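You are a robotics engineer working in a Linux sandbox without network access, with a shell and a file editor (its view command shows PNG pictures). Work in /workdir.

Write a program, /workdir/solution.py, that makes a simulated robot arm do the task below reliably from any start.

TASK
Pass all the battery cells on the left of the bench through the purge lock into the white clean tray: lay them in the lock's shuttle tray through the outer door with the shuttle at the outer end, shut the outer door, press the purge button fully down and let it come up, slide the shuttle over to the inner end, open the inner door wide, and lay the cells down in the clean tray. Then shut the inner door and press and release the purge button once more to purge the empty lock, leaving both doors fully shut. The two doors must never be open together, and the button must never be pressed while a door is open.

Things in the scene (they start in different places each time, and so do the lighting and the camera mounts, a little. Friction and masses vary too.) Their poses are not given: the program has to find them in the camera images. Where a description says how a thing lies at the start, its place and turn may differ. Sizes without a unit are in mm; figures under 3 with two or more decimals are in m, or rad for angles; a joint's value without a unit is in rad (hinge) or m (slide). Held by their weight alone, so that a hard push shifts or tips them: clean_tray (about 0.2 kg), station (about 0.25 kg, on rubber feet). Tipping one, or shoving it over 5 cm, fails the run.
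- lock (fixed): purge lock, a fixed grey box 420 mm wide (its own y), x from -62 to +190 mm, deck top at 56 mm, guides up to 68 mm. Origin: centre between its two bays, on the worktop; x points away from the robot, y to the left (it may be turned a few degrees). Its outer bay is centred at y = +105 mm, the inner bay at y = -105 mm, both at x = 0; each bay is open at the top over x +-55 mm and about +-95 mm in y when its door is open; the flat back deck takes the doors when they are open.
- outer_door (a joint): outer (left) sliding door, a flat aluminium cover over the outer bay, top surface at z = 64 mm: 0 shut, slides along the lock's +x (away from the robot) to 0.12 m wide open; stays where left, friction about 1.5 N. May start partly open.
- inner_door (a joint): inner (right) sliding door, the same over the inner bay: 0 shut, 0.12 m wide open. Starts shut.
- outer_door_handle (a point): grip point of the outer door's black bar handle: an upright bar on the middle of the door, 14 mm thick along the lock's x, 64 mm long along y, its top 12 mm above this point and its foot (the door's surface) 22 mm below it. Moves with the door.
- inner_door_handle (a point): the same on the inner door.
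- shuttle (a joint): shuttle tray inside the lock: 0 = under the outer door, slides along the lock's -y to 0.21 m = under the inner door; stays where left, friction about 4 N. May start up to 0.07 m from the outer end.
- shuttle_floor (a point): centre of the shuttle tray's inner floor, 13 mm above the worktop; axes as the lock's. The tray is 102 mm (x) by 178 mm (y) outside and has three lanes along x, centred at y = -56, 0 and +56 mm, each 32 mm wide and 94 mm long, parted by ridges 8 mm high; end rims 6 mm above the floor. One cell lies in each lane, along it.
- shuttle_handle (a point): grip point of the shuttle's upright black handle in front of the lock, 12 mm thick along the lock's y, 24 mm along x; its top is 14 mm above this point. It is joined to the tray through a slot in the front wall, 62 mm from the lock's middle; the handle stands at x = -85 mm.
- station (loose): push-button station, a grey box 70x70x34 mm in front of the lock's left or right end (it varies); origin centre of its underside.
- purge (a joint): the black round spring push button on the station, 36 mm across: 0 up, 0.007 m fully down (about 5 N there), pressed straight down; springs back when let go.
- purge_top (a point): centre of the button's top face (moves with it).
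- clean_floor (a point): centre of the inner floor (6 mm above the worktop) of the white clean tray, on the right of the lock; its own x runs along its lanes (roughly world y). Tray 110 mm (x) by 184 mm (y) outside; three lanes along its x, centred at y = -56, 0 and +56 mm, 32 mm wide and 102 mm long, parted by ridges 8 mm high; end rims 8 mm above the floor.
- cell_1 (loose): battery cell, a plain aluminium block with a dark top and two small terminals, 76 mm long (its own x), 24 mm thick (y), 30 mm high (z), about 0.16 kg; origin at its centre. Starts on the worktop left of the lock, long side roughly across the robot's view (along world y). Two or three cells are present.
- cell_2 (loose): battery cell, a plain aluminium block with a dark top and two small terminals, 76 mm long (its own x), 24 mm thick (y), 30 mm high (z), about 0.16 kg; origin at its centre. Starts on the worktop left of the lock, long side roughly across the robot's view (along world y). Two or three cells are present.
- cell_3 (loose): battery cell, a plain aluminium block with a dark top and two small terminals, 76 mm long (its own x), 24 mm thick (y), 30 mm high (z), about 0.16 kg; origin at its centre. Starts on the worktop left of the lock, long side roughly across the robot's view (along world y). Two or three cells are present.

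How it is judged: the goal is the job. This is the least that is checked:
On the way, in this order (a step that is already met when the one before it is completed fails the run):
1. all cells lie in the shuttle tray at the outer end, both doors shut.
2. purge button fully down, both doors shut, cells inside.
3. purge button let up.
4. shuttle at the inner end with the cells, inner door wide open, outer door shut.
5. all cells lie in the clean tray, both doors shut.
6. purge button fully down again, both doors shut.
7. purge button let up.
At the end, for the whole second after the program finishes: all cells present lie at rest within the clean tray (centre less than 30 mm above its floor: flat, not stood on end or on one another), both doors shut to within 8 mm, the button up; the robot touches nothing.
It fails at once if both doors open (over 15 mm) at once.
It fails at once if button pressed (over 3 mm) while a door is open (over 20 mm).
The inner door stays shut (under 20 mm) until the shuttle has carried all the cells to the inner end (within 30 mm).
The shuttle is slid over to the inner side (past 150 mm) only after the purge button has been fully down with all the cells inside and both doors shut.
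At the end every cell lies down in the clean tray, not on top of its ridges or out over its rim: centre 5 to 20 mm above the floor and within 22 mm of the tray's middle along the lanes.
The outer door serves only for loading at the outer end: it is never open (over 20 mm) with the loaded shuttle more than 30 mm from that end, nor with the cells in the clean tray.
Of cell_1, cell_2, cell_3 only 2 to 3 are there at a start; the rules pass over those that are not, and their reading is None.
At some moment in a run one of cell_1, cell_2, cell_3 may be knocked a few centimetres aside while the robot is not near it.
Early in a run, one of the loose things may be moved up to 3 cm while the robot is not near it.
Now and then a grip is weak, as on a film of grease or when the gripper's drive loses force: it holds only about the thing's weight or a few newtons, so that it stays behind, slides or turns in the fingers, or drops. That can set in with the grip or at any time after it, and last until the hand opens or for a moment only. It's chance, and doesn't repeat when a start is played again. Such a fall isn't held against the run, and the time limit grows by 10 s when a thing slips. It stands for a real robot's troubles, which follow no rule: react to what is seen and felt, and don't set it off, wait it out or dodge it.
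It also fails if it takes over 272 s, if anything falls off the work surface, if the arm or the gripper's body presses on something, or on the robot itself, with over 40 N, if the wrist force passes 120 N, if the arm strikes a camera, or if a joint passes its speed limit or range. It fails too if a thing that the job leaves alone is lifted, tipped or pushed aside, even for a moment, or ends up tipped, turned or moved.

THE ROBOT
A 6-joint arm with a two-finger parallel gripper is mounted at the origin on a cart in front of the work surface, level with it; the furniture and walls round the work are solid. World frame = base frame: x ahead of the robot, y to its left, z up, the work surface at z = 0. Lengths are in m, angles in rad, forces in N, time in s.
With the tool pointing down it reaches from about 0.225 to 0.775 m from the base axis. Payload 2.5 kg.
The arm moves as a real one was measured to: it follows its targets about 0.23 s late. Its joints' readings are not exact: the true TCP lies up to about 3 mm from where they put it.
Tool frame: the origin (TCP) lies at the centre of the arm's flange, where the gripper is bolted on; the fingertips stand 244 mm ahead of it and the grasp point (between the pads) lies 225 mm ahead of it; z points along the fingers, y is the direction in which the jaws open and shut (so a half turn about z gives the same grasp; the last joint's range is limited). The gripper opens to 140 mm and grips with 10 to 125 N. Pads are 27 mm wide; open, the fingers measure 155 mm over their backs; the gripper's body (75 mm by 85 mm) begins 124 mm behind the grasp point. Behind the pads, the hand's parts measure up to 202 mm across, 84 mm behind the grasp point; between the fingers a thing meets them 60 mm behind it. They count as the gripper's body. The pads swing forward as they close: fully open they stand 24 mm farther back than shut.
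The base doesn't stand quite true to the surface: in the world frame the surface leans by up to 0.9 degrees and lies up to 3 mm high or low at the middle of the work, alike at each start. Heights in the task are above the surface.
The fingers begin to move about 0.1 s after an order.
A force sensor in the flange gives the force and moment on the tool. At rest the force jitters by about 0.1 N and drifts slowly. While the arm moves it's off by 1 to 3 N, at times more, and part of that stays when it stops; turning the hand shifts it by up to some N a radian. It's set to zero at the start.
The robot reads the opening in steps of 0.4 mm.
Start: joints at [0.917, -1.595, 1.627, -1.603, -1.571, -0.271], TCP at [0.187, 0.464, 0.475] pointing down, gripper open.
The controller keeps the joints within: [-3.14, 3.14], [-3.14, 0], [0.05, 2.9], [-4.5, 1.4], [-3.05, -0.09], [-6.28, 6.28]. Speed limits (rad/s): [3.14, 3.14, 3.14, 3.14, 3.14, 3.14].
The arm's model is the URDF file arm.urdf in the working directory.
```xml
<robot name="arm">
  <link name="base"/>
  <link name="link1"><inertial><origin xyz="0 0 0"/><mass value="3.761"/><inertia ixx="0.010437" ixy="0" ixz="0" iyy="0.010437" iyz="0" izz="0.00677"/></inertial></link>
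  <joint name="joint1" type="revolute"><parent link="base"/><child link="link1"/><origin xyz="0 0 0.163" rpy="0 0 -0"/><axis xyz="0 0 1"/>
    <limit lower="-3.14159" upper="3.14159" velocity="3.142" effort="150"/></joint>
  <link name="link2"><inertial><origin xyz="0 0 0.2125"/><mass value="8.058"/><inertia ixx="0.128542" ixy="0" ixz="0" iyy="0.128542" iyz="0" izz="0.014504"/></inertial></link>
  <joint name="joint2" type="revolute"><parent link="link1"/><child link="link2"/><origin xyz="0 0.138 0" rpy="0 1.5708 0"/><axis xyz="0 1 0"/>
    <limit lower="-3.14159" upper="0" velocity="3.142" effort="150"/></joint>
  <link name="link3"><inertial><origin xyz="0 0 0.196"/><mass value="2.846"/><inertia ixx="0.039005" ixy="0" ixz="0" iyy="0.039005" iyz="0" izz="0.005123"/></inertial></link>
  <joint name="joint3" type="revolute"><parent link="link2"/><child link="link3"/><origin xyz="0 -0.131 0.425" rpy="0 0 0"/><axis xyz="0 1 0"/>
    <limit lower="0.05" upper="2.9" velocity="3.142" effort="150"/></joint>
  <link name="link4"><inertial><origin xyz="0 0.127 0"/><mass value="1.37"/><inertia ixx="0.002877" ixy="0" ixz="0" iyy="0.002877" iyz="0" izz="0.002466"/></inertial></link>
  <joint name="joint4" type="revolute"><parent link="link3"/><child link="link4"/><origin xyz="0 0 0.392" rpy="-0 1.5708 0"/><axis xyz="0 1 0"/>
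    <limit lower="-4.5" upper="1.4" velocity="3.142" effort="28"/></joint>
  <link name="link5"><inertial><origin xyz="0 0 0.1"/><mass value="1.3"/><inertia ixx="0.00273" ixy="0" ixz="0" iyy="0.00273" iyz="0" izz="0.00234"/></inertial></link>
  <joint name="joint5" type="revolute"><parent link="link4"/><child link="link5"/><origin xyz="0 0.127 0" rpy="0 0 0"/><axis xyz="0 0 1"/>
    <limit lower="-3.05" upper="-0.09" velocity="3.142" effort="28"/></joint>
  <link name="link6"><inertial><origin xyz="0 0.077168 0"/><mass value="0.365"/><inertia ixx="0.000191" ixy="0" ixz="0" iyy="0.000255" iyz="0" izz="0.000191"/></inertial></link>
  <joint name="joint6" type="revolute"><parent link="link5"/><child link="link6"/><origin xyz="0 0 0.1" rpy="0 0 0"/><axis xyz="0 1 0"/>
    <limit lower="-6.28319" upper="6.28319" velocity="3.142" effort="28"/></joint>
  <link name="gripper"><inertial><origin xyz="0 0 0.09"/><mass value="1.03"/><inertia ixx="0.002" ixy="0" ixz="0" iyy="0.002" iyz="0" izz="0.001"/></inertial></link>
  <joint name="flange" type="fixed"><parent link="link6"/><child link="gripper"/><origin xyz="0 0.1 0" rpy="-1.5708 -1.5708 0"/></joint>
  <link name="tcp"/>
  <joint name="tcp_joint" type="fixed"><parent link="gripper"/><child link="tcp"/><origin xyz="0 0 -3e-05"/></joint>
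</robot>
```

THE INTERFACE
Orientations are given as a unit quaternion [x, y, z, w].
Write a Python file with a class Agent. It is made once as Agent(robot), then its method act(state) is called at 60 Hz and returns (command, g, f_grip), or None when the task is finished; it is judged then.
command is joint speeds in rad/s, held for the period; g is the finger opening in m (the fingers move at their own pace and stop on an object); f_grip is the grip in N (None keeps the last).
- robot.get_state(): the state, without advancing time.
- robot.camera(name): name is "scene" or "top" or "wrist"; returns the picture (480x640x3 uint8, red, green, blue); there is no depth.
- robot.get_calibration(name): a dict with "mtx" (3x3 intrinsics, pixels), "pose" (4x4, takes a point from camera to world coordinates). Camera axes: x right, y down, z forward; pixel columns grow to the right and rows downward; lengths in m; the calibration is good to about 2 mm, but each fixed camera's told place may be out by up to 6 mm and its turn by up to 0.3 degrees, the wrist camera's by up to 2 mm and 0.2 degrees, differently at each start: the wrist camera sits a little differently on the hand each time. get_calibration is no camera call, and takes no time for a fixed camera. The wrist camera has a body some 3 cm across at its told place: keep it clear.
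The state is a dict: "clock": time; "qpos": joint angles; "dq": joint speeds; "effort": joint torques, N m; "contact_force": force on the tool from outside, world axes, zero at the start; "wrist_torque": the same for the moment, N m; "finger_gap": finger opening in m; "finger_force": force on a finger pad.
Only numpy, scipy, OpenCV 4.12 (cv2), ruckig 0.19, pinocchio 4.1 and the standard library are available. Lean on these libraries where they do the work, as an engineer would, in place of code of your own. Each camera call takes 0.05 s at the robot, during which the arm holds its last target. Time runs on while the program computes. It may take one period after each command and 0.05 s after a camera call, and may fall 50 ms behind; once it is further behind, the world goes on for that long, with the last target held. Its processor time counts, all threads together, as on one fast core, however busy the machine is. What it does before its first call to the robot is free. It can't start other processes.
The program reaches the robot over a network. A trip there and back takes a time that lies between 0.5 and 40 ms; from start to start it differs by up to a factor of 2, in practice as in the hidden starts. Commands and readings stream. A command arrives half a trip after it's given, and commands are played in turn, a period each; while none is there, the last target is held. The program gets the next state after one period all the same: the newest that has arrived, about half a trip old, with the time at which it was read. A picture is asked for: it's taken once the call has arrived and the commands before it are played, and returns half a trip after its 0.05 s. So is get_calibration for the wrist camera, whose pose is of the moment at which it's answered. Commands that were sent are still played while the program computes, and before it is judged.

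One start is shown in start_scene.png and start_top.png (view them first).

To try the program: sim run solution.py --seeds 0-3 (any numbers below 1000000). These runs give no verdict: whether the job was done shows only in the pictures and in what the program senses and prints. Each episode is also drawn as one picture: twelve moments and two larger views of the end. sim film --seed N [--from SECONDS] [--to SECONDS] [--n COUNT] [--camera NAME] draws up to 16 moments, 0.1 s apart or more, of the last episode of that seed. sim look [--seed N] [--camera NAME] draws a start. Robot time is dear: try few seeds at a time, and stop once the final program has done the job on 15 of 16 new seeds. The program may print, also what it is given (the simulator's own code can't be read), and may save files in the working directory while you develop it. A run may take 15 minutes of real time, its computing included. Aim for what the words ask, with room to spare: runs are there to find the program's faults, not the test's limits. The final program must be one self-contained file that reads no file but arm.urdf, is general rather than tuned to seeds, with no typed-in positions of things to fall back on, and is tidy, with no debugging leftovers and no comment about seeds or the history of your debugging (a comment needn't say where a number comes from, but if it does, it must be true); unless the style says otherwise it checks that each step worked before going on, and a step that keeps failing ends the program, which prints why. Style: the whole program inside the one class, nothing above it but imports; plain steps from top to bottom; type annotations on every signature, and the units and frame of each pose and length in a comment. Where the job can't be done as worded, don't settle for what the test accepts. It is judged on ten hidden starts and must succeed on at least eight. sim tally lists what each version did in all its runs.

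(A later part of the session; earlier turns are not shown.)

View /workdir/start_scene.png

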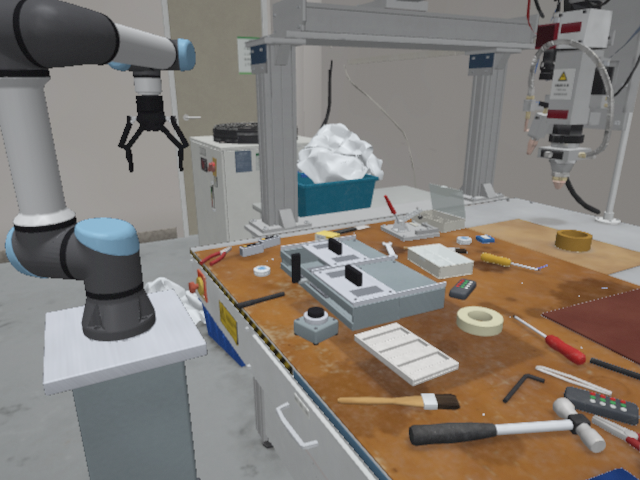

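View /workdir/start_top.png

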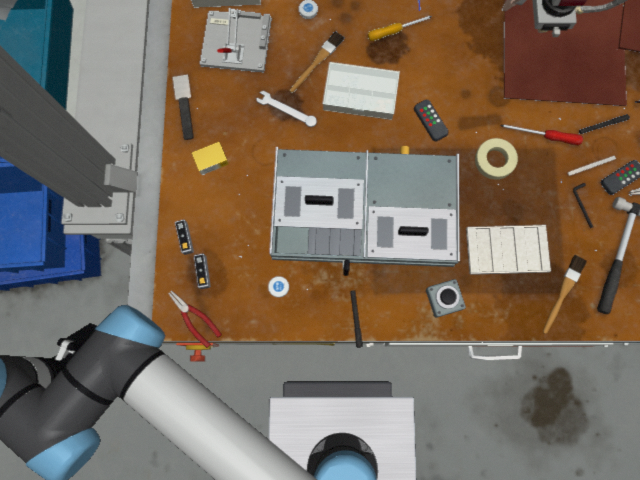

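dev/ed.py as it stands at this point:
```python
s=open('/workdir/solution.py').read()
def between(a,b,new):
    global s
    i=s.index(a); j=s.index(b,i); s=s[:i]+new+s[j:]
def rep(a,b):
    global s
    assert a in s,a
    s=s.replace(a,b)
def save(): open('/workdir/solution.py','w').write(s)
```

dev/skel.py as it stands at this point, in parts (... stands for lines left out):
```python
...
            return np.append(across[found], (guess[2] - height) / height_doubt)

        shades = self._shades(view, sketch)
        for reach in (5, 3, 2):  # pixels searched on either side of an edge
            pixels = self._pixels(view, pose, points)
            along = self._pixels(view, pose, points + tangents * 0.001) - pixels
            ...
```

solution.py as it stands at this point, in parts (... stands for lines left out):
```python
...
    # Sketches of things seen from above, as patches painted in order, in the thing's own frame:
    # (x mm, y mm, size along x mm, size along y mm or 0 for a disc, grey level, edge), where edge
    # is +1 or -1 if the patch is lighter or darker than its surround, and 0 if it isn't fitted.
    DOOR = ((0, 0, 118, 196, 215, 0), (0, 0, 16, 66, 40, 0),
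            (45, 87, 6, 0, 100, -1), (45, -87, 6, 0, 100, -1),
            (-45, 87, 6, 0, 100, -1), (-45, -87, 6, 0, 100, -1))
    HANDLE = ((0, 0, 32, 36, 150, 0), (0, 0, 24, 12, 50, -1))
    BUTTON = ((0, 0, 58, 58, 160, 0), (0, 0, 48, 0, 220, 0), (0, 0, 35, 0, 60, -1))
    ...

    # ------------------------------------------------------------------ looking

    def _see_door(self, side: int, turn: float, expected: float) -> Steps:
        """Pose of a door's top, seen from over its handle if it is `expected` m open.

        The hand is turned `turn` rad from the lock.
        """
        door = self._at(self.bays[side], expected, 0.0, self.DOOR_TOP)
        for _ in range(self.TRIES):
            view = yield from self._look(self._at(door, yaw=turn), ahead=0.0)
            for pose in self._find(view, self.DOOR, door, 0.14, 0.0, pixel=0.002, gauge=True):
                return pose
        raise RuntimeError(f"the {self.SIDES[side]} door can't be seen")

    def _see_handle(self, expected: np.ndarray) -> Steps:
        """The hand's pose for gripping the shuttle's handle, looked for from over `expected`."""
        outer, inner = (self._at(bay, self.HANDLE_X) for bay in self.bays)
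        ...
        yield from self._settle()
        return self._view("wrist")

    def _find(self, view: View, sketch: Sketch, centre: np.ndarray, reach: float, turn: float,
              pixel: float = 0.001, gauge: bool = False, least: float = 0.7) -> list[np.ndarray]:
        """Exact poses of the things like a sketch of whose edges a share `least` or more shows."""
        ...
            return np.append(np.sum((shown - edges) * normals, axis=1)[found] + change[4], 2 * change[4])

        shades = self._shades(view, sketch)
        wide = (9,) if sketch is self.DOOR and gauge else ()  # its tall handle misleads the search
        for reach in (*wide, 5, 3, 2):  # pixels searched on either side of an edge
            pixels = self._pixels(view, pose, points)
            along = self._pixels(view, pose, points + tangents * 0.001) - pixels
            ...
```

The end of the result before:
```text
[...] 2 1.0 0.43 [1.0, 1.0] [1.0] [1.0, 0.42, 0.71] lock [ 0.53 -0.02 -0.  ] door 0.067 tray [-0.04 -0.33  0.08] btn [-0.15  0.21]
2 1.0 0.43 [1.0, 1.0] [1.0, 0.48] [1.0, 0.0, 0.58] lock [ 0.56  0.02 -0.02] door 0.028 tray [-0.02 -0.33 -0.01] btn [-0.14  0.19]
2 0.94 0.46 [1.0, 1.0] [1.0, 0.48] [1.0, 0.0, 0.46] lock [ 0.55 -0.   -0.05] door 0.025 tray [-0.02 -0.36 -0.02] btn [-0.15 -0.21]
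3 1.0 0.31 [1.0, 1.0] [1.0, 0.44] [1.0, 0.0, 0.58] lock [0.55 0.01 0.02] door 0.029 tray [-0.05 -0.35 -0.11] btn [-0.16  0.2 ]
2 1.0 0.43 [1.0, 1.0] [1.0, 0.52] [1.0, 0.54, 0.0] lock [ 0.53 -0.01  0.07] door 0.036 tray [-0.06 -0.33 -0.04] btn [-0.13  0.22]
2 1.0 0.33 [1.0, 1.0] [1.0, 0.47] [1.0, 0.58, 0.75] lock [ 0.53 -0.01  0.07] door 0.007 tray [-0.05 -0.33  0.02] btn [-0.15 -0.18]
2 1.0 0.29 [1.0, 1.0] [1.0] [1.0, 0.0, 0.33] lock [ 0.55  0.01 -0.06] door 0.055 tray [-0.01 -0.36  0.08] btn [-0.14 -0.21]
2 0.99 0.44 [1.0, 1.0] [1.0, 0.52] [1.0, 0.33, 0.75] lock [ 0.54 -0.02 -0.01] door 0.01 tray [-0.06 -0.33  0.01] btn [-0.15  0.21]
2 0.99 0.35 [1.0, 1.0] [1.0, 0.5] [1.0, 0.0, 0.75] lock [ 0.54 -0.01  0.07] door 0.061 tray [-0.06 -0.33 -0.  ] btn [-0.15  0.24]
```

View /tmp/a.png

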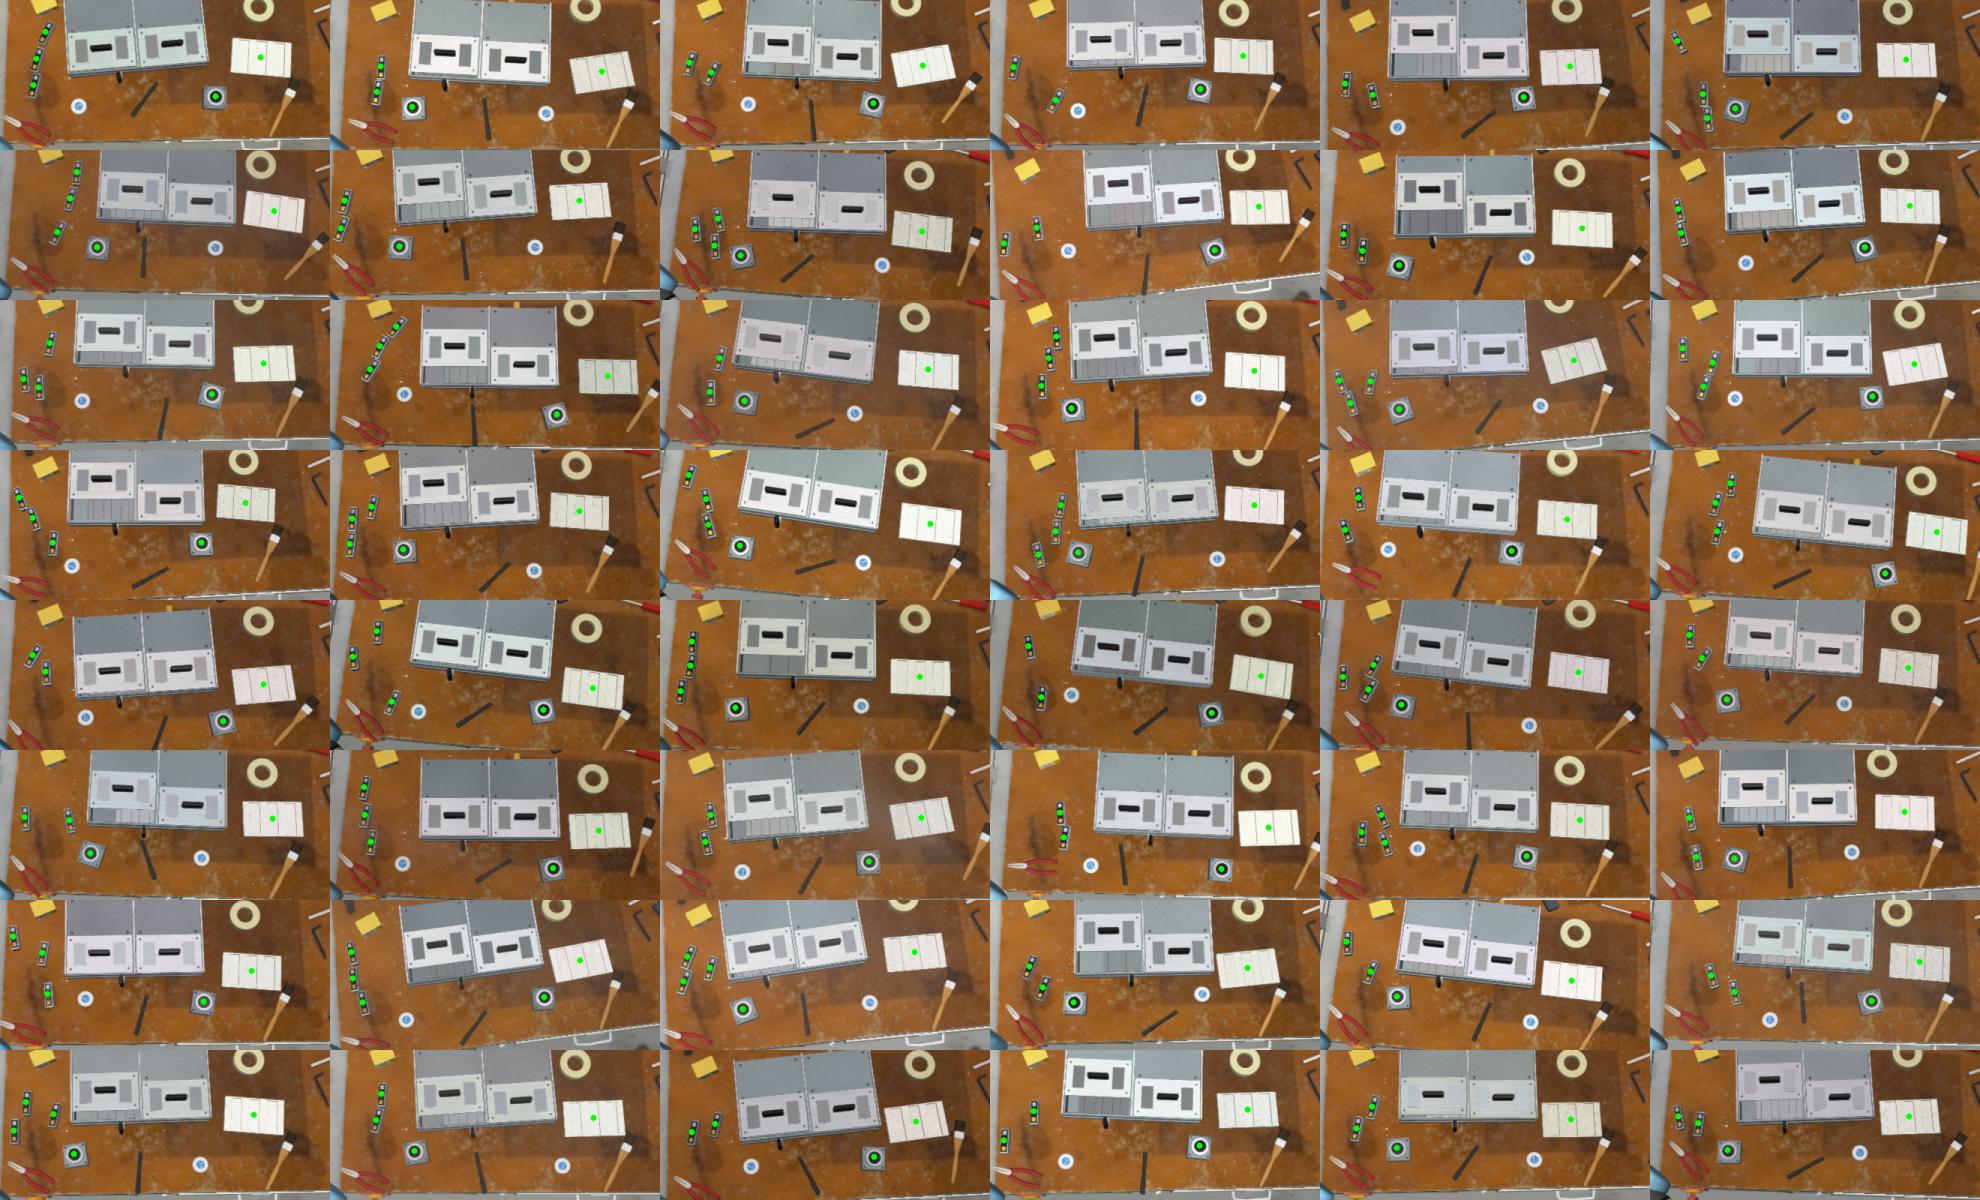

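```bash
cd /workdir; python - <<'E'
import sys; sys.path.insert(0,'dev')
from ed import *
rep('''        wide = (9,) if sketch is self.DOOR and gauge else ()  # its tall handle misleads the search
        for reach in (*wide, 5, 3, 2):''','''        for reach in (5, 3, 2):''')
rep('''(0, 0, 16, 66, 40, 0),
''','''(0, 0, 16, 66, 40, 0),
            (0, 60, 70, 36, 180, 0), (0, -60, 70, 36, 180, 0),
''')
between('    def _see_door','    def _see_handle','''    def _see_door(self, side: int, turn: float, expected: float) -> Steps:
        """Pose of the top of a door thought to be `expected` m open; the hand `turn` rad to the lock."""
        door = self._at(self.bays[side], expected, 0.0, self.DOOR_TOP)
        for _ in range(self.TRIES):
            view = yield from self._look(self._at(door, yaw=turn))
            found = self._find(view, self.DOOR, door, 0.14, 0.0, pixel=0.002, gauge=True)
            if found:
                return found[0]
            door = (self._search(view, self.DOOR, door, 0.14, 0.0, 0.002) + [door])[0]
        raise RuntimeError(f"the {self.SIDES[side]} door can't be seen")

''')
between('    def _look','    def _find(','''    def _look(self, place: np.ndarray) -> Steps:
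        """The wrist camera's view from straight over a pose, the hand turned to its yaw."""
        yield from self._rise()
        self.opening = self.WIDE
        yield from self._move(self._raised(self._at(place, x=-self.camera_ahead), self.CLEAR + 0.015))
        yield from self._settle()
        return self._view("wrist")

''')
save()
E
cat solution.py
```

```text
from collections.abc import Callable, Generator, Sequence
from typing import Any

import cv2
import numpy as np
import pinocchio as pin
import ruckig
from scipy.optimize import least_squares


class Agent:
    """Passes the battery cells through the purge lock into the clean tray.

    Lengths are in m, angles in rad, forces in N, times in s. A pose is [x, y, z, yaw] in the
    world frame unless a comment names another. The hand always points down: its pose is that of
    the shut fingertips, and its jaws move along the pose's y. Each step is a generator that
    yields once per control period; a step that keeps failing raises RuntimeError.
    """

    Steps = Generator[None, None, Any]
    View = tuple[np.ndarray, np.ndarray]  # RGB picture, 3x4 projection from world m to pixels
    Sketch = Sequence[tuple[float, float, float, float, int, int]]

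    PERIOD = 1 / 60      # s
    LEAD = 0.10          # s by which targets are sent ahead, against the arm's lag
    TRIES = 3
    FINGERS = 0.244      # m from the flange to the shut fingertips, along the tool's z
    WIDE = 0.14          # m, finger opening that leaves the wrist camera's view free
    CLEAR = 0.125        # m, world z at which the fingertips pass over every handle
    CARRY = 0.095        # m above the worktop, the fingertips with a cell over the lock's guides

    OUTER, INNER = 0, 1
    SIDES = ("outer", "inner")
    BAY_PITCH = 0.21     # m between the bays along the lock's y, also the shuttle's travel
    DOOR_TRAVEL = 0.12   # m along the lock's x
    DOOR_TOP = 0.064     # m above the worktop
    DECK_TOP = 0.056     # m above the worktop
    GUIDE_TOP = 0.068    # m above the worktop
    HANDLE_X = -0.085    # m, the shuttle's handle along the lock's x
    HANDLE_TOP = 0.096   # m above the worktop, the shuttle's handle, measured in pictures
    HANDLE_GRIP = 0.075  # m above the worktop, the fingertips on any handle
    SHUTTLE_FLOOR = 0.013           # m above the worktop
    TRAY_TOP = 0.014     # m above the worktop
    PAD_GIVE = 0.0023    # m by which the gap reads less than a gripped cell's size, as measured
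    TRAY_FLOOR = 0.006   # m above the worktop
    RIDGE = 0.008        # m above a tray's floor
    LANES = (-0.056, 0.0, 0.056)    # m along either tray's y
    BUTTON_TOP = 0.058   # m above the worktop, measured by touch
    CELL_LENGTH, CELL_WIDTH, CELL_HEIGHT = 0.076, 0.024, 0.030  # m
    CELL_GRIP = 0.012    # m from a cell's underside up to the fingertips, clear of the ridges

    # Sketches of things seen from above, as patches painted in order, in the thing's own frame:
    # (x mm, y mm, size along x mm, size along y mm or 0 for a disc, grey level, edge), where edge
    # is +1 or -1 if the patch is lighter or darker than its surround, and 0 if it isn't fitted.
    DOOR = ((0, 0, 118, 196, 215, 0), (0, 0, 16, 66, 40, 0),
            (0, 60, 70, 36, 180, 0), (0, -60, 70, 36, 180, 0),
            (45, 87, 6, 0, 100, -1), (45, -87, 6, 0, 100, -1),
            (-45, 87, 6, 0, 100, -1), (-45, -87, 6, 0, 100, -1))
    HANDLE = ((0, 0, 32, 36, 150, 0), (0, 0, 24, 12, 50, -1))
    BUTTON = ((0, 0, 58, 58, 160, 0), (0, 0, 48, 0, 220, 0), (0, 0, 35, 0, 60, -1))
    TRAY = ((0, 0, 130, 204, 50, 0), (0, 0, 110, 184, 220, 1))
    CELL = ((0, 0, 76, 24, 215, 0), (0, 0, 69.6, 19.6, 70, -1),
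            (24.4, 0, 12.4, 10.3, 200, 1), (-24.4, 0, 12.4, 10.3, 200, 1), (0, 0, 6, 0, 200, 1))

    def __init__(self, robot: Any) -> None:
        self.robot = robot
        self.model = pin.buildModelFromUrdf("arm.urdf")
        self.data = self.model.createData()
        self.tcp = self.model.getFrameId("tcp")
        self.state = robot.get_state()
        self.joints = np.array(self.state["qpos"])  # rad, the targets sent so far
        self.hand = self._measured_hand()           # pose the hand is told to have
        self.speed = np.zeros(4)                    # its rate of change, m/s and rad/s
        self.opening, self.grip = self.WIDE, 20.0   # m, N
        self.load = 0.0                             # m, finger gap on the held cell, else 0
        self.felt: list[np.ndarray] = []            # lanes into which a tumbled cell was felt
        self.camera_shift = np.zeros(3)  # m in the tool frame, corrects the wrist camera's place
        camera = np.append(robot.get_calibration("wrist")["pose"][:3, 3], 0.0)
        self.camera_ahead = self._within(self.hand, camera)[0]  # m along the hand's x
        self.steps = self._job()

    def act(self, state: dict[str, Any]) -> tuple[np.ndarray, float, float] | None:
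        self.state = state
        try:
            next(self.steps)
        except StopIteration:
            return None
        except RuntimeError as reason:
            print(f"Stopped at {state['clock']:.1f} s: {reason}")
            return None
        goal = self._joints_for(self.hand + self.LEAD * self.speed)
        command = np.clip((goal - self.joints) / self.PERIOD, -2.5, 2.5)  # rad/s
        self.joints = self.joints + command * self.PERIOD
        return command, self.opening, self.grip

    # ------------------------------------------------------------------ the job

    def _job(self) -> Steps:
        self._survey()
        yield from self._measure_lock()

        yield from self._slide_shuttle(self.OUTER)
        yield from self._slide_door(self.OUTER, self.DOOR_TRAVEL)
        yield from self._fill("shuttle", self._see_shuttle)
        yield from self._slide_door(self.OUTER, 0.0)
        yield from self._purge()

        yield from self._slide_shuttle(self.INNER)
        yield from self._slide_door(self.INNER, self.DOOR_TRAVEL)
        yield from self._fill("clean tray", self._see_tray)
        yield from self._slide_door(self.INNER, 0.0)
        yield from self._fill("clean tray", self._see_tray)
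        yield from self._purge()

        yield from self._fill("clean tray", self._see_tray)
        print(f"Done at {self.state['clock']:.1f} s: {len(self.cells)} cells lie in the clean tray")

    def _survey(self) -> None:
        """Find everything roughly in the top camera's picture."""
        view = self._view("top")
        middle = np.linalg.solve(view[1][:, [0, 1, 3]], [320, 240, 1])  # of the picture, at z = 0
        middle = np.array([*middle[:2] / middle[2], self.DOOR_TOP, 0.0])
        doors = self._find(view, self.DOOR, middle, 0.4, 0.27, pixel=0.002)[:2]
        if len(doors) < 2:
            raise RuntimeError("the top camera doesn't show the lock's two doors")
        outer, inner = doors if doors[0][1] > doors[1][1] else doors[::-1]
        self._set_lock(outer, inner)
        lock = self._at(self.bays[self.INNER], y=self.BAY_PITCH / 2)

        trays = self._find(view, self.TRAY, self._at(lock, y=-0.35, z=self.TRAY_TOP), 0.2,
                           np.pi / 2, pixel=0.002)
        buttons = self._find(view, self.BUTTON, self._at(lock, x=-0.15, z=self.BUTTON_TOP), 0.35, 0.0, least=0.85)
        self.cells = self._find(view, self.CELL, self._at(lock, -0.05, 0.35, self.CELL_HEIGHT), 0.22,
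                                np.pi / 2, pixel=0.0015)
        if not (trays and buttons and 2 <= len(self.cells) <= 3):
            raise RuntimeError(f"the top camera shows {len(trays)} clean trays, "
                               f"{len(buttons)} buttons and {len(self.cells)} cells")
        self.tray, self.button = trays[0], buttons[0]

    def _set_lock(self, outer: np.ndarray, inner: np.ndarray) -> None:
        """Place the bays (their centres on the worktop) from the doors' tops, the inner one shut."""
        inner_bay = np.array([*inner[:2], inner[2] - self.DOOR_TOP, (outer[3] + inner[3]) / 2])
        self.bays = [self._at(inner_bay, y=self.BAY_PITCH, z=outer[2] - inner[2]), inner_bay]
        self.doors = [self._within(self.bays[self.OUTER], outer)[0], 0.0]  # m open
        self.shuttle = self._at(self.bays[self.OUTER], y=-0.03, z=self.SHUTTLE_FLOOR)  # until it's seen

    def _measure_lock(self) -> Steps:
        """Measure the lock from close by, and the wrist camera's place on the hand with it.

        An error in the camera's place turns with the hand, so it shows as a shift of the inner
        door between two pictures taken a quarter turn apart.
        """
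        first = yield from self._see_door(self.INNER, np.pi / 2, 0.0)
        first_axes = self._tool_axes(self.hand[3])[:2, :2]
        inner = yield from self._see_door(self.INNER, 0.0, 0.0)
        axes = self._tool_axes(self.hand[3])[:2, :2]
        self.camera_shift[:2] = np.linalg.solve(first_axes - axes, inner[:2] - first[:2])
        inner[:2] += axes @ self.camera_shift[:2]
        outer = yield from self._see_door(self.OUTER, 0.0, self.doors[self.OUTER])
        self._set_lock(outer, inner)

    def _slide_door(self, side: int, goal: float) -> Steps:
        """Slide a door to its stop at `goal` m open."""
        bay = self.bays[side]
        for _ in range(self.TRIES):
            stopped = yield from self._drag(
                self._at(bay, self.doors[side], 0.0, self.HANDLE_GRIP, np.pi / 2),
                self._at(bay, goal, 0.0, self.HANDLE_GRIP, np.pi / 2), goal > 0)
            door = yield from self._see_door(side, np.pi / 2, goal)
            self.doors[side] = self._within(bay, door)[0]
            if stopped and abs(self.doors[side] - goal) < 0.005:
                # A door at its stop shows best where its bay lies along the lock's x.
                self.bays[side], self.doors[side] = self._at(bay, x=self.doors[side] - goal), goal
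                self.shuttle = self._at(self.shuttle, x=-self._within(self.bays[side], self.shuttle)[0])
                return
        raise RuntimeError(f"the {self.SIDES[side]} door won't reach its stop at {goal * 1000:.0f} mm: "
                           f"it is {self.doors[side] * 1000:.0f} mm open")

    def _slide_shuttle(self, side: int) -> Steps:
        """Slide the shuttle to its stop under one of the doors."""
        goal = self._at(self.bays[side], self.HANDLE_X, 0.0, self.HANDLE_GRIP)
        handle = yield from self._see_handle(self._at(self.shuttle, x=self.HANDLE_X))
        for _ in range(self.TRIES):
            stopped = yield from self._drag(handle, goal, side == self.INNER)
            handle = yield from self._see_handle(goal)
            if stopped and self._apart(handle, goal) < 0.006:
                break
        else:
            raise RuntimeError(f"the shuttle won't reach the {self.SIDES[side]} end: "
                               f"it is {self._apart(handle, goal) * 1000:.0f} mm off")
        self.shuttle = self._at(handle, -self.HANDLE_X, 0.0, self.SHUTTLE_FLOOR - self.HANDLE_GRIP)
        if side == self.INNER:
            self.cells = [cell + self.bays[self.INNER] - self.bays[self.OUTER] for cell in self.cells]

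    def _drag(self, handle: np.ndarray, goal: np.ndarray, rightwards: bool) -> Steps:
        """Grip a handle and take it to `goal`, along the hand's -y if `rightwards`, else +y.

        Returns whether a stop was felt there.
        """
        onwards = -1.0 if rightwards else 1.0
        if not (yield from self._reach(handle, 0.044, 0.027)):
            return False
        yield from self._jaws(0.0, 20.0)
        yield from self._feel(self._at(goal, y=-0.005 * onwards), 0.12, 20.0)
        stopped = yield from self._feel(self._at(goal, y=0.008 * onwards), 0.010, 8.0)
        yield from self._jaws(0.044, 20.0)
        return stopped

    def _purge(self) -> Steps:
        """Press the button through its spring's travel down to its stop, and let it come up."""
        for _ in range(self.TRIES):
            top = self._at(self._worktop(self.button), z=self.BUTTON_TOP)
            view = yield from self._look(top)
            buttons = self._find(view, self.BUTTON, top, 0.07, 0.0)
            if not buttons:
                continue
            self.button = buttons[0]
            top = self._at(self._worktop(self.button), z=self.BUTTON_TOP)
            if not (yield from self._reach(self._at(top, z=0.006), 0.0, 0.0)):
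                continue
            yield from self._feel(self._at(top, z=-0.006), 0.010, 2.0)
            touched = self.hand[2]  # m
            stopped = yield from self._feel(self._at(top, z=-0.016), 0.007, 9.0)
            travel = touched - self.hand[2]  # m
            yield from self._rest(0.4)
            yield from self._move(self._at(top, z=0.01), 0.05)
            if stopped and travel > 0.002:
                return
        raise RuntimeError("the purge button can't be found or won't go fully down")

    def _fill(self, name: str, see: Callable[[], Steps]) -> Steps:
        """Move cells into the lanes of the tray that `see` shows until they all lie there."""
        for _ in range(len(self.cells) + 2 * self.TRIES):
            floor, seen = yield from see()
            lanes = [self._at(floor, y=y, z=self.CELL_HEIGHT) for y in self.LANES]  # cells' tops
            laid = [lane for lane in lanes if any(self._lies_in(lane, cell) for cell in seen + self.felt)]
            if len(laid) >= len(self.cells):
                self.cells = laid
                return

            waiting = list(self.cells)
            for lane in laid:
                waiting.pop(self._nearest(waiting, lane))
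            place = waiting.pop(self._nearest(waiting, floor))
            cell, tumbled = yield from self._locate(place, laid + waiting)
            others = laid + [other for other in seen if self._apart(other, cell) > 0.015]
            lane = self._free_lane(lanes, others, cell)
            self.cells = laid + waiting + [(yield from self._transfer(cell, tumbled, lane))]
        raise RuntimeError(f"the cells keep failing to get into the lanes of the {name}")

    def _lies_in(self, lane: np.ndarray, cell: np.ndarray) -> bool:
        """Whether a cell's top is where it would be with the cell on a lane's floor."""
        x, y, z, yaw = np.abs(self._within(lane, cell))
        return x < 0.0145 and y + np.sin(yaw) * 0.038 < 0.0058 and z < 0.0055

    def _free_lane(self, lanes: list[np.ndarray], others: list[np.ndarray], cell: np.ndarray) -> np.ndarray:
        """Of the lanes with room for the fingers the farthest, so no later cell crosses a laid one."""
        room = [min([0.047] + [self._apart(lane, other) for other in others]) for lane in lanes]  # m
        return lanes[np.lexsort(([self._apart(lane, cell) for lane in lanes], room))[-1]]

    def _locate(self, place: np.ndarray, known: list[np.ndarray]) -> Steps:
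        """Look round `place` for a cell other than the known ones.

        Returns the pose of its top, and whether it has tumbled so that its terminals don't show.
        """
        ground = self._ground(place) or self._worktop(place)[2] + self.TRAY_FLOOR  # m, world z
        lying = (self.CELL_WIDTH + self.CELL_HEIGHT) / 2  # m, height of a tumbled cell within 3 mm
        for x, y in ((0.0, 0.0), (0.0, -0.07), (0.0, 0.07), (0.1, 0.0), (-0.1, 0.0)):  # m, lock's axes
            centre = self._raised(self._at(self._worktop(place), x, y), ground)
< truncated lines 270-522 >
... def _search(self, view: View, sketch: Sketch, centre: np.ndarray, reach: float,
                turn: float, pixel: float) -> list[np.ndarray]:
        """Rough poses, best first, at which the sketch correlates with the view.

        They lie at the height of the pose `centre`, within `reach` m and `turn` rad of it.
        The view is resampled from straight above at `pixel` m per pixel.
        """
        corner = self._outline(sketch[0]).min(axis=0)  # m, thing's frame
        size = np.round(np.array(sketch[0][2:4]) / 1000 / pixel).astype(int)
        fine = np.full(size[::-1] * 4, sketch[0][4], np.float32)
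        for patch in sketch[1:]:
            corners = (self._outline(patch) - corner) / pixel * 4 - 0.5
            cv2.fillConvexPoly(fine, np.round(corners).astype(np.int32), patch[4])
        template = cv2.resize(fine, tuple(size), interpolation=cv2.INTER_AREA)
        template = cv2.GaussianBlur(template, (0, 0), 1.8)

        shades, span, hits = self._shades(view, sketch), round(reach / pixel), []
        for yaw in np.linspace(-turn, turn, 2 * round(turn / 0.09) + 1):
            frame = self._at(centre, yaw=yaw)
            flat = self._flatten((shades, view[1]), frame, size + 2 * span, pixel)
            scores = cv2.matchTemplate(cv2.GaussianBlur(flat, (0, 0), 1.5), template,
                                       cv2.TM_CCOEFF_NORMED)
            hits += self._peaks(scores, 0.55, frame, pixel)
        return self._best(hits)

    def _search_tumbled(self, view: View, centre: np.ndarray, reach: float) -> list[np.ndarray]:
        """Poses, best first, of plain grey faces of a cell's size with an edge on all four sides.

        They lie at the height of the pose `centre`, within `reach` m of it.
        """
        span, hits = round(reach * 1000), []  # the view is resampled at 1 mm per pixel
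        picture = cv2.GaussianBlur(view[0].astype(np.float32), (0, 0), 0.7)

        def shifted(field: np.ndarray, x: int, y: int) -> np.ndarray:
            return field[45 + y:46 + y + 2 * span, 45 + x:46 + x + 2 * span]

        def contrast(slope: np.ndarray, side: tuple[int, int]) -> np.ndarray:
            return cv2.transform(np.abs(cv2.blur(slope, side)), np.full((1, 3), 1 / 3))

        for yaw in np.linspace(-np.pi / 2, np.pi / 2, 48, endpoint=False):
            frame = self._at(centre, yaw=yaw)
            flat = self._flatten((picture, view[1]), frame, np.full(2, 2 * span + 91), 0.001)
            along, across = (cv2.Sobel(flat, -1, *order, scale=1 / 8) for order in ((1, 0), (0, 1)))
            ends, flanks = contrast(along, (1, 17)), contrast(across, (31, 1))
            flanks = np.minimum(np.roll(flanks, 17, axis=1), np.roll(flanks, -17, axis=1))
            ends = np.max([np.minimum(shifted(ends, -half, 0), shifted(ends, half + odd, 0))
                           for half in (36, 37, 38, 39) for odd in (0, 1)], axis=0)
            flanks = np.max([np.minimum(shifted(flanks, 0, -half), shifted(flanks, 0, half + odd))
                             for half in range(11, 17) for odd in (0, 1)], axis=0)
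            marks = cv2.blur(contrast(along, (1, 5)) + contrast(across, (5, 1)), (63, 13))
            red, _, blue = cv2.split(shifted(cv2.blur(flat, (63, 13)), 0, 0))
            grey = (blue > 110) & (blue > 0.85 * red)
            scores = (np.sqrt(np.minimum(ends, flanks) * np.sqrt(ends * flanks))
                      - shifted(marks, 0, 0)) * grey
            hits += self._peaks(scores, 2.5, frame, 0.001)
        return self._best(hits)

    def _flatten(self, view: View, frame: np.ndarray, size: np.ndarray, pixel: float) -> np.ndarray:
        """The level plane round the pose `frame`: `size` pixels of `pixel` m along its x and y."""
        plane = np.eye(4)[:, [0, 1, 3]]
        plane[:2, :2] = self._turn(frame[3]) * pixel
        plane[:3, 2] = self._at(frame, *((1 - size) / 2 * pixel))[:3]
        return cv2.warpPerspective(view[0], view[1] @ plane, tuple(size),
                                   flags=cv2.INTER_LINEAR | cv2.WARP_INVERSE_MAP)

    def _peaks(self, scores: np.ndarray, least: float, frame: np.ndarray,
               pixel: float) -> list[tuple[float, np.ndarray]]:
        """(score, pose) of the peaks in the round middle of a square map centred on `frame`."""
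        span = len(scores) // 2
        peaks = np.argwhere((scores >= least) & (scores == cv2.dilate(scores, np.ones((9, 9)))))
        return [(scores[row, column], self._at(frame, (column - span) * pixel, (row - span) * pixel))
                for row, column in peaks if np.hypot(row - span, column - span) <= span]

    def _best(self, hits: list[tuple[float, np.ndarray]]) -> list[np.ndarray]:
        """The poses of (score, pose) pairs, best first, one for each thing."""
        poses = []
        for index in np.argsort([-score for score, _ in hits]):
            if all(self._apart(hits[index][1], pose) > 0.02 for pose in poses):
                poses.append(hits[index][1])
        return poses

    def _fit(self, view: View, sketch: Sketch, pose: np.ndarray,
             gauge: bool) -> tuple[np.ndarray, float]:
        """Refine a pose by laying the sketch's edges on the view's.

        With `gauge` its height is taken from the thing's size in the view, else it is kept.
        Returns the pose and the share of the sketch's edges that were found there.
        """
        points, tangents = [], []  # m and unit vectors in the thing's frame; lighter side on the left
        for patch in (patch for patch in sketch if patch[5]):
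            corners = self._outline(patch)
            for start, side in zip(corners, np.roll(corners, -1, axis=0) - corners):
                length = np.linalg.norm(side)
                for share in np.linspace(0, 1, max(3, round(length / 0.003) + 1))[1:-1]:
                    points.append(start + share * side)
                    tangents.append(side / length * patch[5])
        points, tangents = np.array(points), np.array(tangents)

        free = np.array([0.001, 0.001, 0.005 * gauge, 0.02])  # m and rad per unit of change

        def misses(change: np.ndarray) -> np.ndarray:
            """Pixels by which the edges are missed; change[4] is how far blur spreads light areas."""
            shown = self._pixels(view, pose + free * change[:4], points)
            return np.append(np.sum((shown - edges) * normals, axis=1)[found] + change[4], 2 * change[4])

        shades = self._shades(view, sketch)
        for reach in (5, 3, 2):  # pixels searched on either side of an edge
            pixels = self._pixels(view, pose, points)
            along = self._pixels(view, pose, points + tangents * 0.001) - pixels
            normals = along[:, ::-1] * [1, -1] / np.linalg.norm(along, axis=1, keepdims=True)
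            offsets = np.arange(-reach, reach + 0.1, 0.25)
            line = (pixels[:, None] + offsets[:, None] * normals[:, None]).astype(np.float32)
            step = normals[:, None].astype(np.float32) * 0.75
            slope = (cv2.remap(shades, line + step, None, cv2.INTER_CUBIC)
                     - cv2.remap(shades, line - step, None, cv2.INTER_CUBIC))
            steepest = slope.max(axis=1)
            weights = np.clip(slope - 0.7 * steepest[:, None], 1e-6, None)
            edges = pixels + (weights @ offsets / weights.sum(axis=1))[:, None] * normals
            found = steepest > 8
            if found.sum() < 8:
                return pose, 0.0
            best = least_squares(misses, np.zeros(5), loss="cauchy", f_scale=reach / 6, max_nfev=20)
            pose = pose + free * best.x[:4]
        return pose, np.sum(np.abs(best.fun[:-1]) < 0.8) / len(points)

    def _pixels(self, view: View, pose: np.ndarray, points: np.ndarray) -> np.ndarray:
        """Where points (x, y in m in the frame of `pose`) appear in the view."""
        world = points @ self._turn(pose[3]).T + pose[:2]
        seen = np.c_[world, np.tile([pose[2], 1.0], (len(world), 1))] @ view[1].T
        return seen[:, :2] / seen[:, 2:]

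    # ------------------------------------------------------------------ motion

    def _move(self, goal: np.ndarray, speed: float = 0.45, acceleration: float = 1.5,
              until: Callable[[], bool] | None = None) -> Steps:
        """Move the hand straight to a pose (m/s, m/s^2); True if `until` cut the move short."""
        start, way = self.hand, goal - self.hand
        length = max(np.linalg.norm(way[:3]), abs(way[3]) * 0.25, 1e-6)  # m; 1 rad counts 0.25 m
        limits, profile = ruckig.InputParameter(1), ruckig.Trajectory(1)
        limits.target_position, limits.max_velocity = [length], [speed]
        limits.max_acceleration, limits.max_jerk = [acceleration], [6 * acceleration]
        ruckig.Ruckig(1).calculate(limits, profile)
        for time in np.arange(self.PERIOD, profile.duration, self.PERIOD):
            if until and until():
                self.hand, self.speed = self._measured_hand(), np.zeros(4)
                return True
            (done,), (rate,), _ = profile.at_time(time)
            self.hand, self.speed = start + way * done / length, way * rate / length
            yield
        self.hand, self.speed = goal, np.zeros(4)
        return False

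    def _rise(self) -> Steps:
        """Take the empty hand straight up to the clear height."""
        if self.hand[2] < self.CLEAR - 0.001:
            yield from self._move(self._raised(self.hand, self.CLEAR))

    def _feel(self, goal: np.ndarray, speed: float, force: float) -> Steps:
        """Move towards a pose (m/s) until `force` N more than now resist; True if they did."""
        way = (goal - self.hand)[:3] / max(np.linalg.norm((goal - self.hand)[:3]), 1e-6)
        before = yield from self._rest(0.25)

        def resisted() -> bool:
            return (before - self.state["contact_force"]) @ way > force or self._lost()

        return (yield from self._move(goal, speed, until=resisted))

    def _rest(self, seconds: float) -> Steps:
        """Hold still; returns the mean force on the tool at the end, N in the world frame."""
        forces = []
        for _ in range(round(seconds / self.PERIOD)):
            yield
            forces.append(self.state["contact_force"])
        return np.mean(forces[-4:], axis=0)

    def _settle(self) -> Steps:
        """Wait until the arm has come to rest."""
        readings = []  # rad
        while len(readings) < 15 or (np.ptp(readings[-5:], axis=0).max() > 3e-4 and len(readings) < 90):
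            yield
            readings.append(self.state["qpos"])

    def _jaws(self, opening: float, grip: float) -> Steps:
        """Order an opening (m) and a grip (N), wait for the fingers to stop, return their gap (m)."""
        self.opening, self.grip = opening, grip
        gaps = []
        while len(gaps) < 20 or (np.ptp(gaps[-6:]) > 0.0005 and len(gaps) < 120):
            yield
            gaps.append(self.state["finger_gap"])
        return gaps[-1]

    # ------------------------------------------------------------------ geometry

    def _joints_for(self, hand: np.ndarray) -> np.ndarray:
        """Joint angles (rad) near the present targets that give the hand a pose."""
        goal = pin.SE3(self._tool_axes(hand[3]), hand[:3] + [0, 0, self.FINGERS])
        joints = self.joints
        for _ in range(3):
            jacobian = pin.computeFrameJacobian(self.model, self.data, joints, self.tcp)
            pin.framesForwardKinematics(self.model, self.data, joints)
            error = pin.log6(self.data.oMf[self.tcp].actInv(goal)).vector
            joints = joints + np.linalg.solve(jacobian, error)
        return joints

    def _measured_hand(self) -> np.ndarray:
        """The hand's pose by the joints' readings."""
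        pin.framesForwardKinematics(self.model, self.data, np.array(self.state["qpos"]))
        flange = self.data.oMf[self.tcp]
        axes = flange.rotation
        return np.append(flange.translation + self.FINGERS * axes[:, 2],
                         np.arctan2(axes[1, 0], axes[0, 0]))

    def _tool_axes(self, yaw: float) -> np.ndarray:
        """Rotation from the tool frame to the world frame, the tool pointing down."""
        return pin.rpy.rpyToMatrix(np.pi, 0.0, yaw)

    def _turn(self, yaw: float) -> np.ndarray:
        return np.array([[np.cos(yaw), -np.sin(yaw)], [np.sin(yaw), np.cos(yaw)]])

    def _at(self, frame: np.ndarray, x: float = 0.0, y: float = 0.0, z: float = 0.0,
            yaw: float = 0.0) -> np.ndarray:
        """The world pose of a pose given (m, rad) in the frame of the pose `frame`."""
        return frame + [*self._turn(frame[3]) @ [x, y], z, yaw]

    def _within(self, frame: np.ndarray, pose: np.ndarray) -> np.ndarray:
        """A world pose in the frame of the pose `frame`."""
        way = pose - frame
        return np.append(way[:2] @ self._turn(frame[3]), way[2:])

    def _folded(self, pose: np.ndarray) -> np.ndarray:
        """The pose with its yaw brought within a quarter turn of zero by half turns."""
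        return np.append(pose[:3], (pose[3] + np.pi / 2) % np.pi - np.pi / 2)

    def _deck(self) -> np.ndarray:
        """The middle of the free deck behind the shut door."""
        return self._at(self.bays[np.argmin(self.doors)], x=0.125, z=self.DECK_TOP)

    def _ground(self, pose: np.ndarray) -> float | None:
        """World z, in m, of what a cell would rest on at a pose; None on a door, wall or the station."""
        for floor, ridge in ((self.shuttle, self.RIDGE), (self._deck(), 0.0),
                             (self._at(self.tray, z=-self.RIDGE), self.RIDGE)):
            x, y, _, yaw = self._within(floor, pose)
            if abs(x) < 0.055 and abs(y) < 0.095:
                astride = np.abs(y - np.array(self.LANES)).min() + abs(np.sin(yaw)) * 0.038 > 0.012
                return floor[2] + ridge * astride
        x, y, _, _ = self._within(self._at(self.bays[self.INNER], y=self.BAY_PITCH / 2), pose)
        if (-0.062 < x < 0.19 and abs(y) < 0.21) or self._apart(pose, self.button) < 0.04:
            return None
        return self._worktop(pose)[2]

    def _worktop(self, pose: np.ndarray) -> np.ndarray:
        """The point of the worktop under a pose, with the lock's yaw."""
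        outer, inner = self.bays
        lean = (outer[2] - inner[2]) / self.BAY_PITCH
        return np.array([pose[0], pose[1], inner[2] + lean * self._within(inner, pose)[1], inner[3]])

    def _nearest(self, poses: list[np.ndarray], place: np.ndarray) -> int:
        """Index of the pose nearest to `place`."""
        return int(np.argmin([self._apart(pose, place) for pose in poses]))

    def _raised(self, pose: np.ndarray, z: float) -> np.ndarray:
        """The pose at world height `z` m."""
        return np.array([pose[0], pose[1], z, pose[3]])

    def _apart(self, one: np.ndarray, other: np.ndarray) -> float:
        """Level distance between two poses, m."""
        return float(np.linalg.norm(one[:2] - other[:2]))
```

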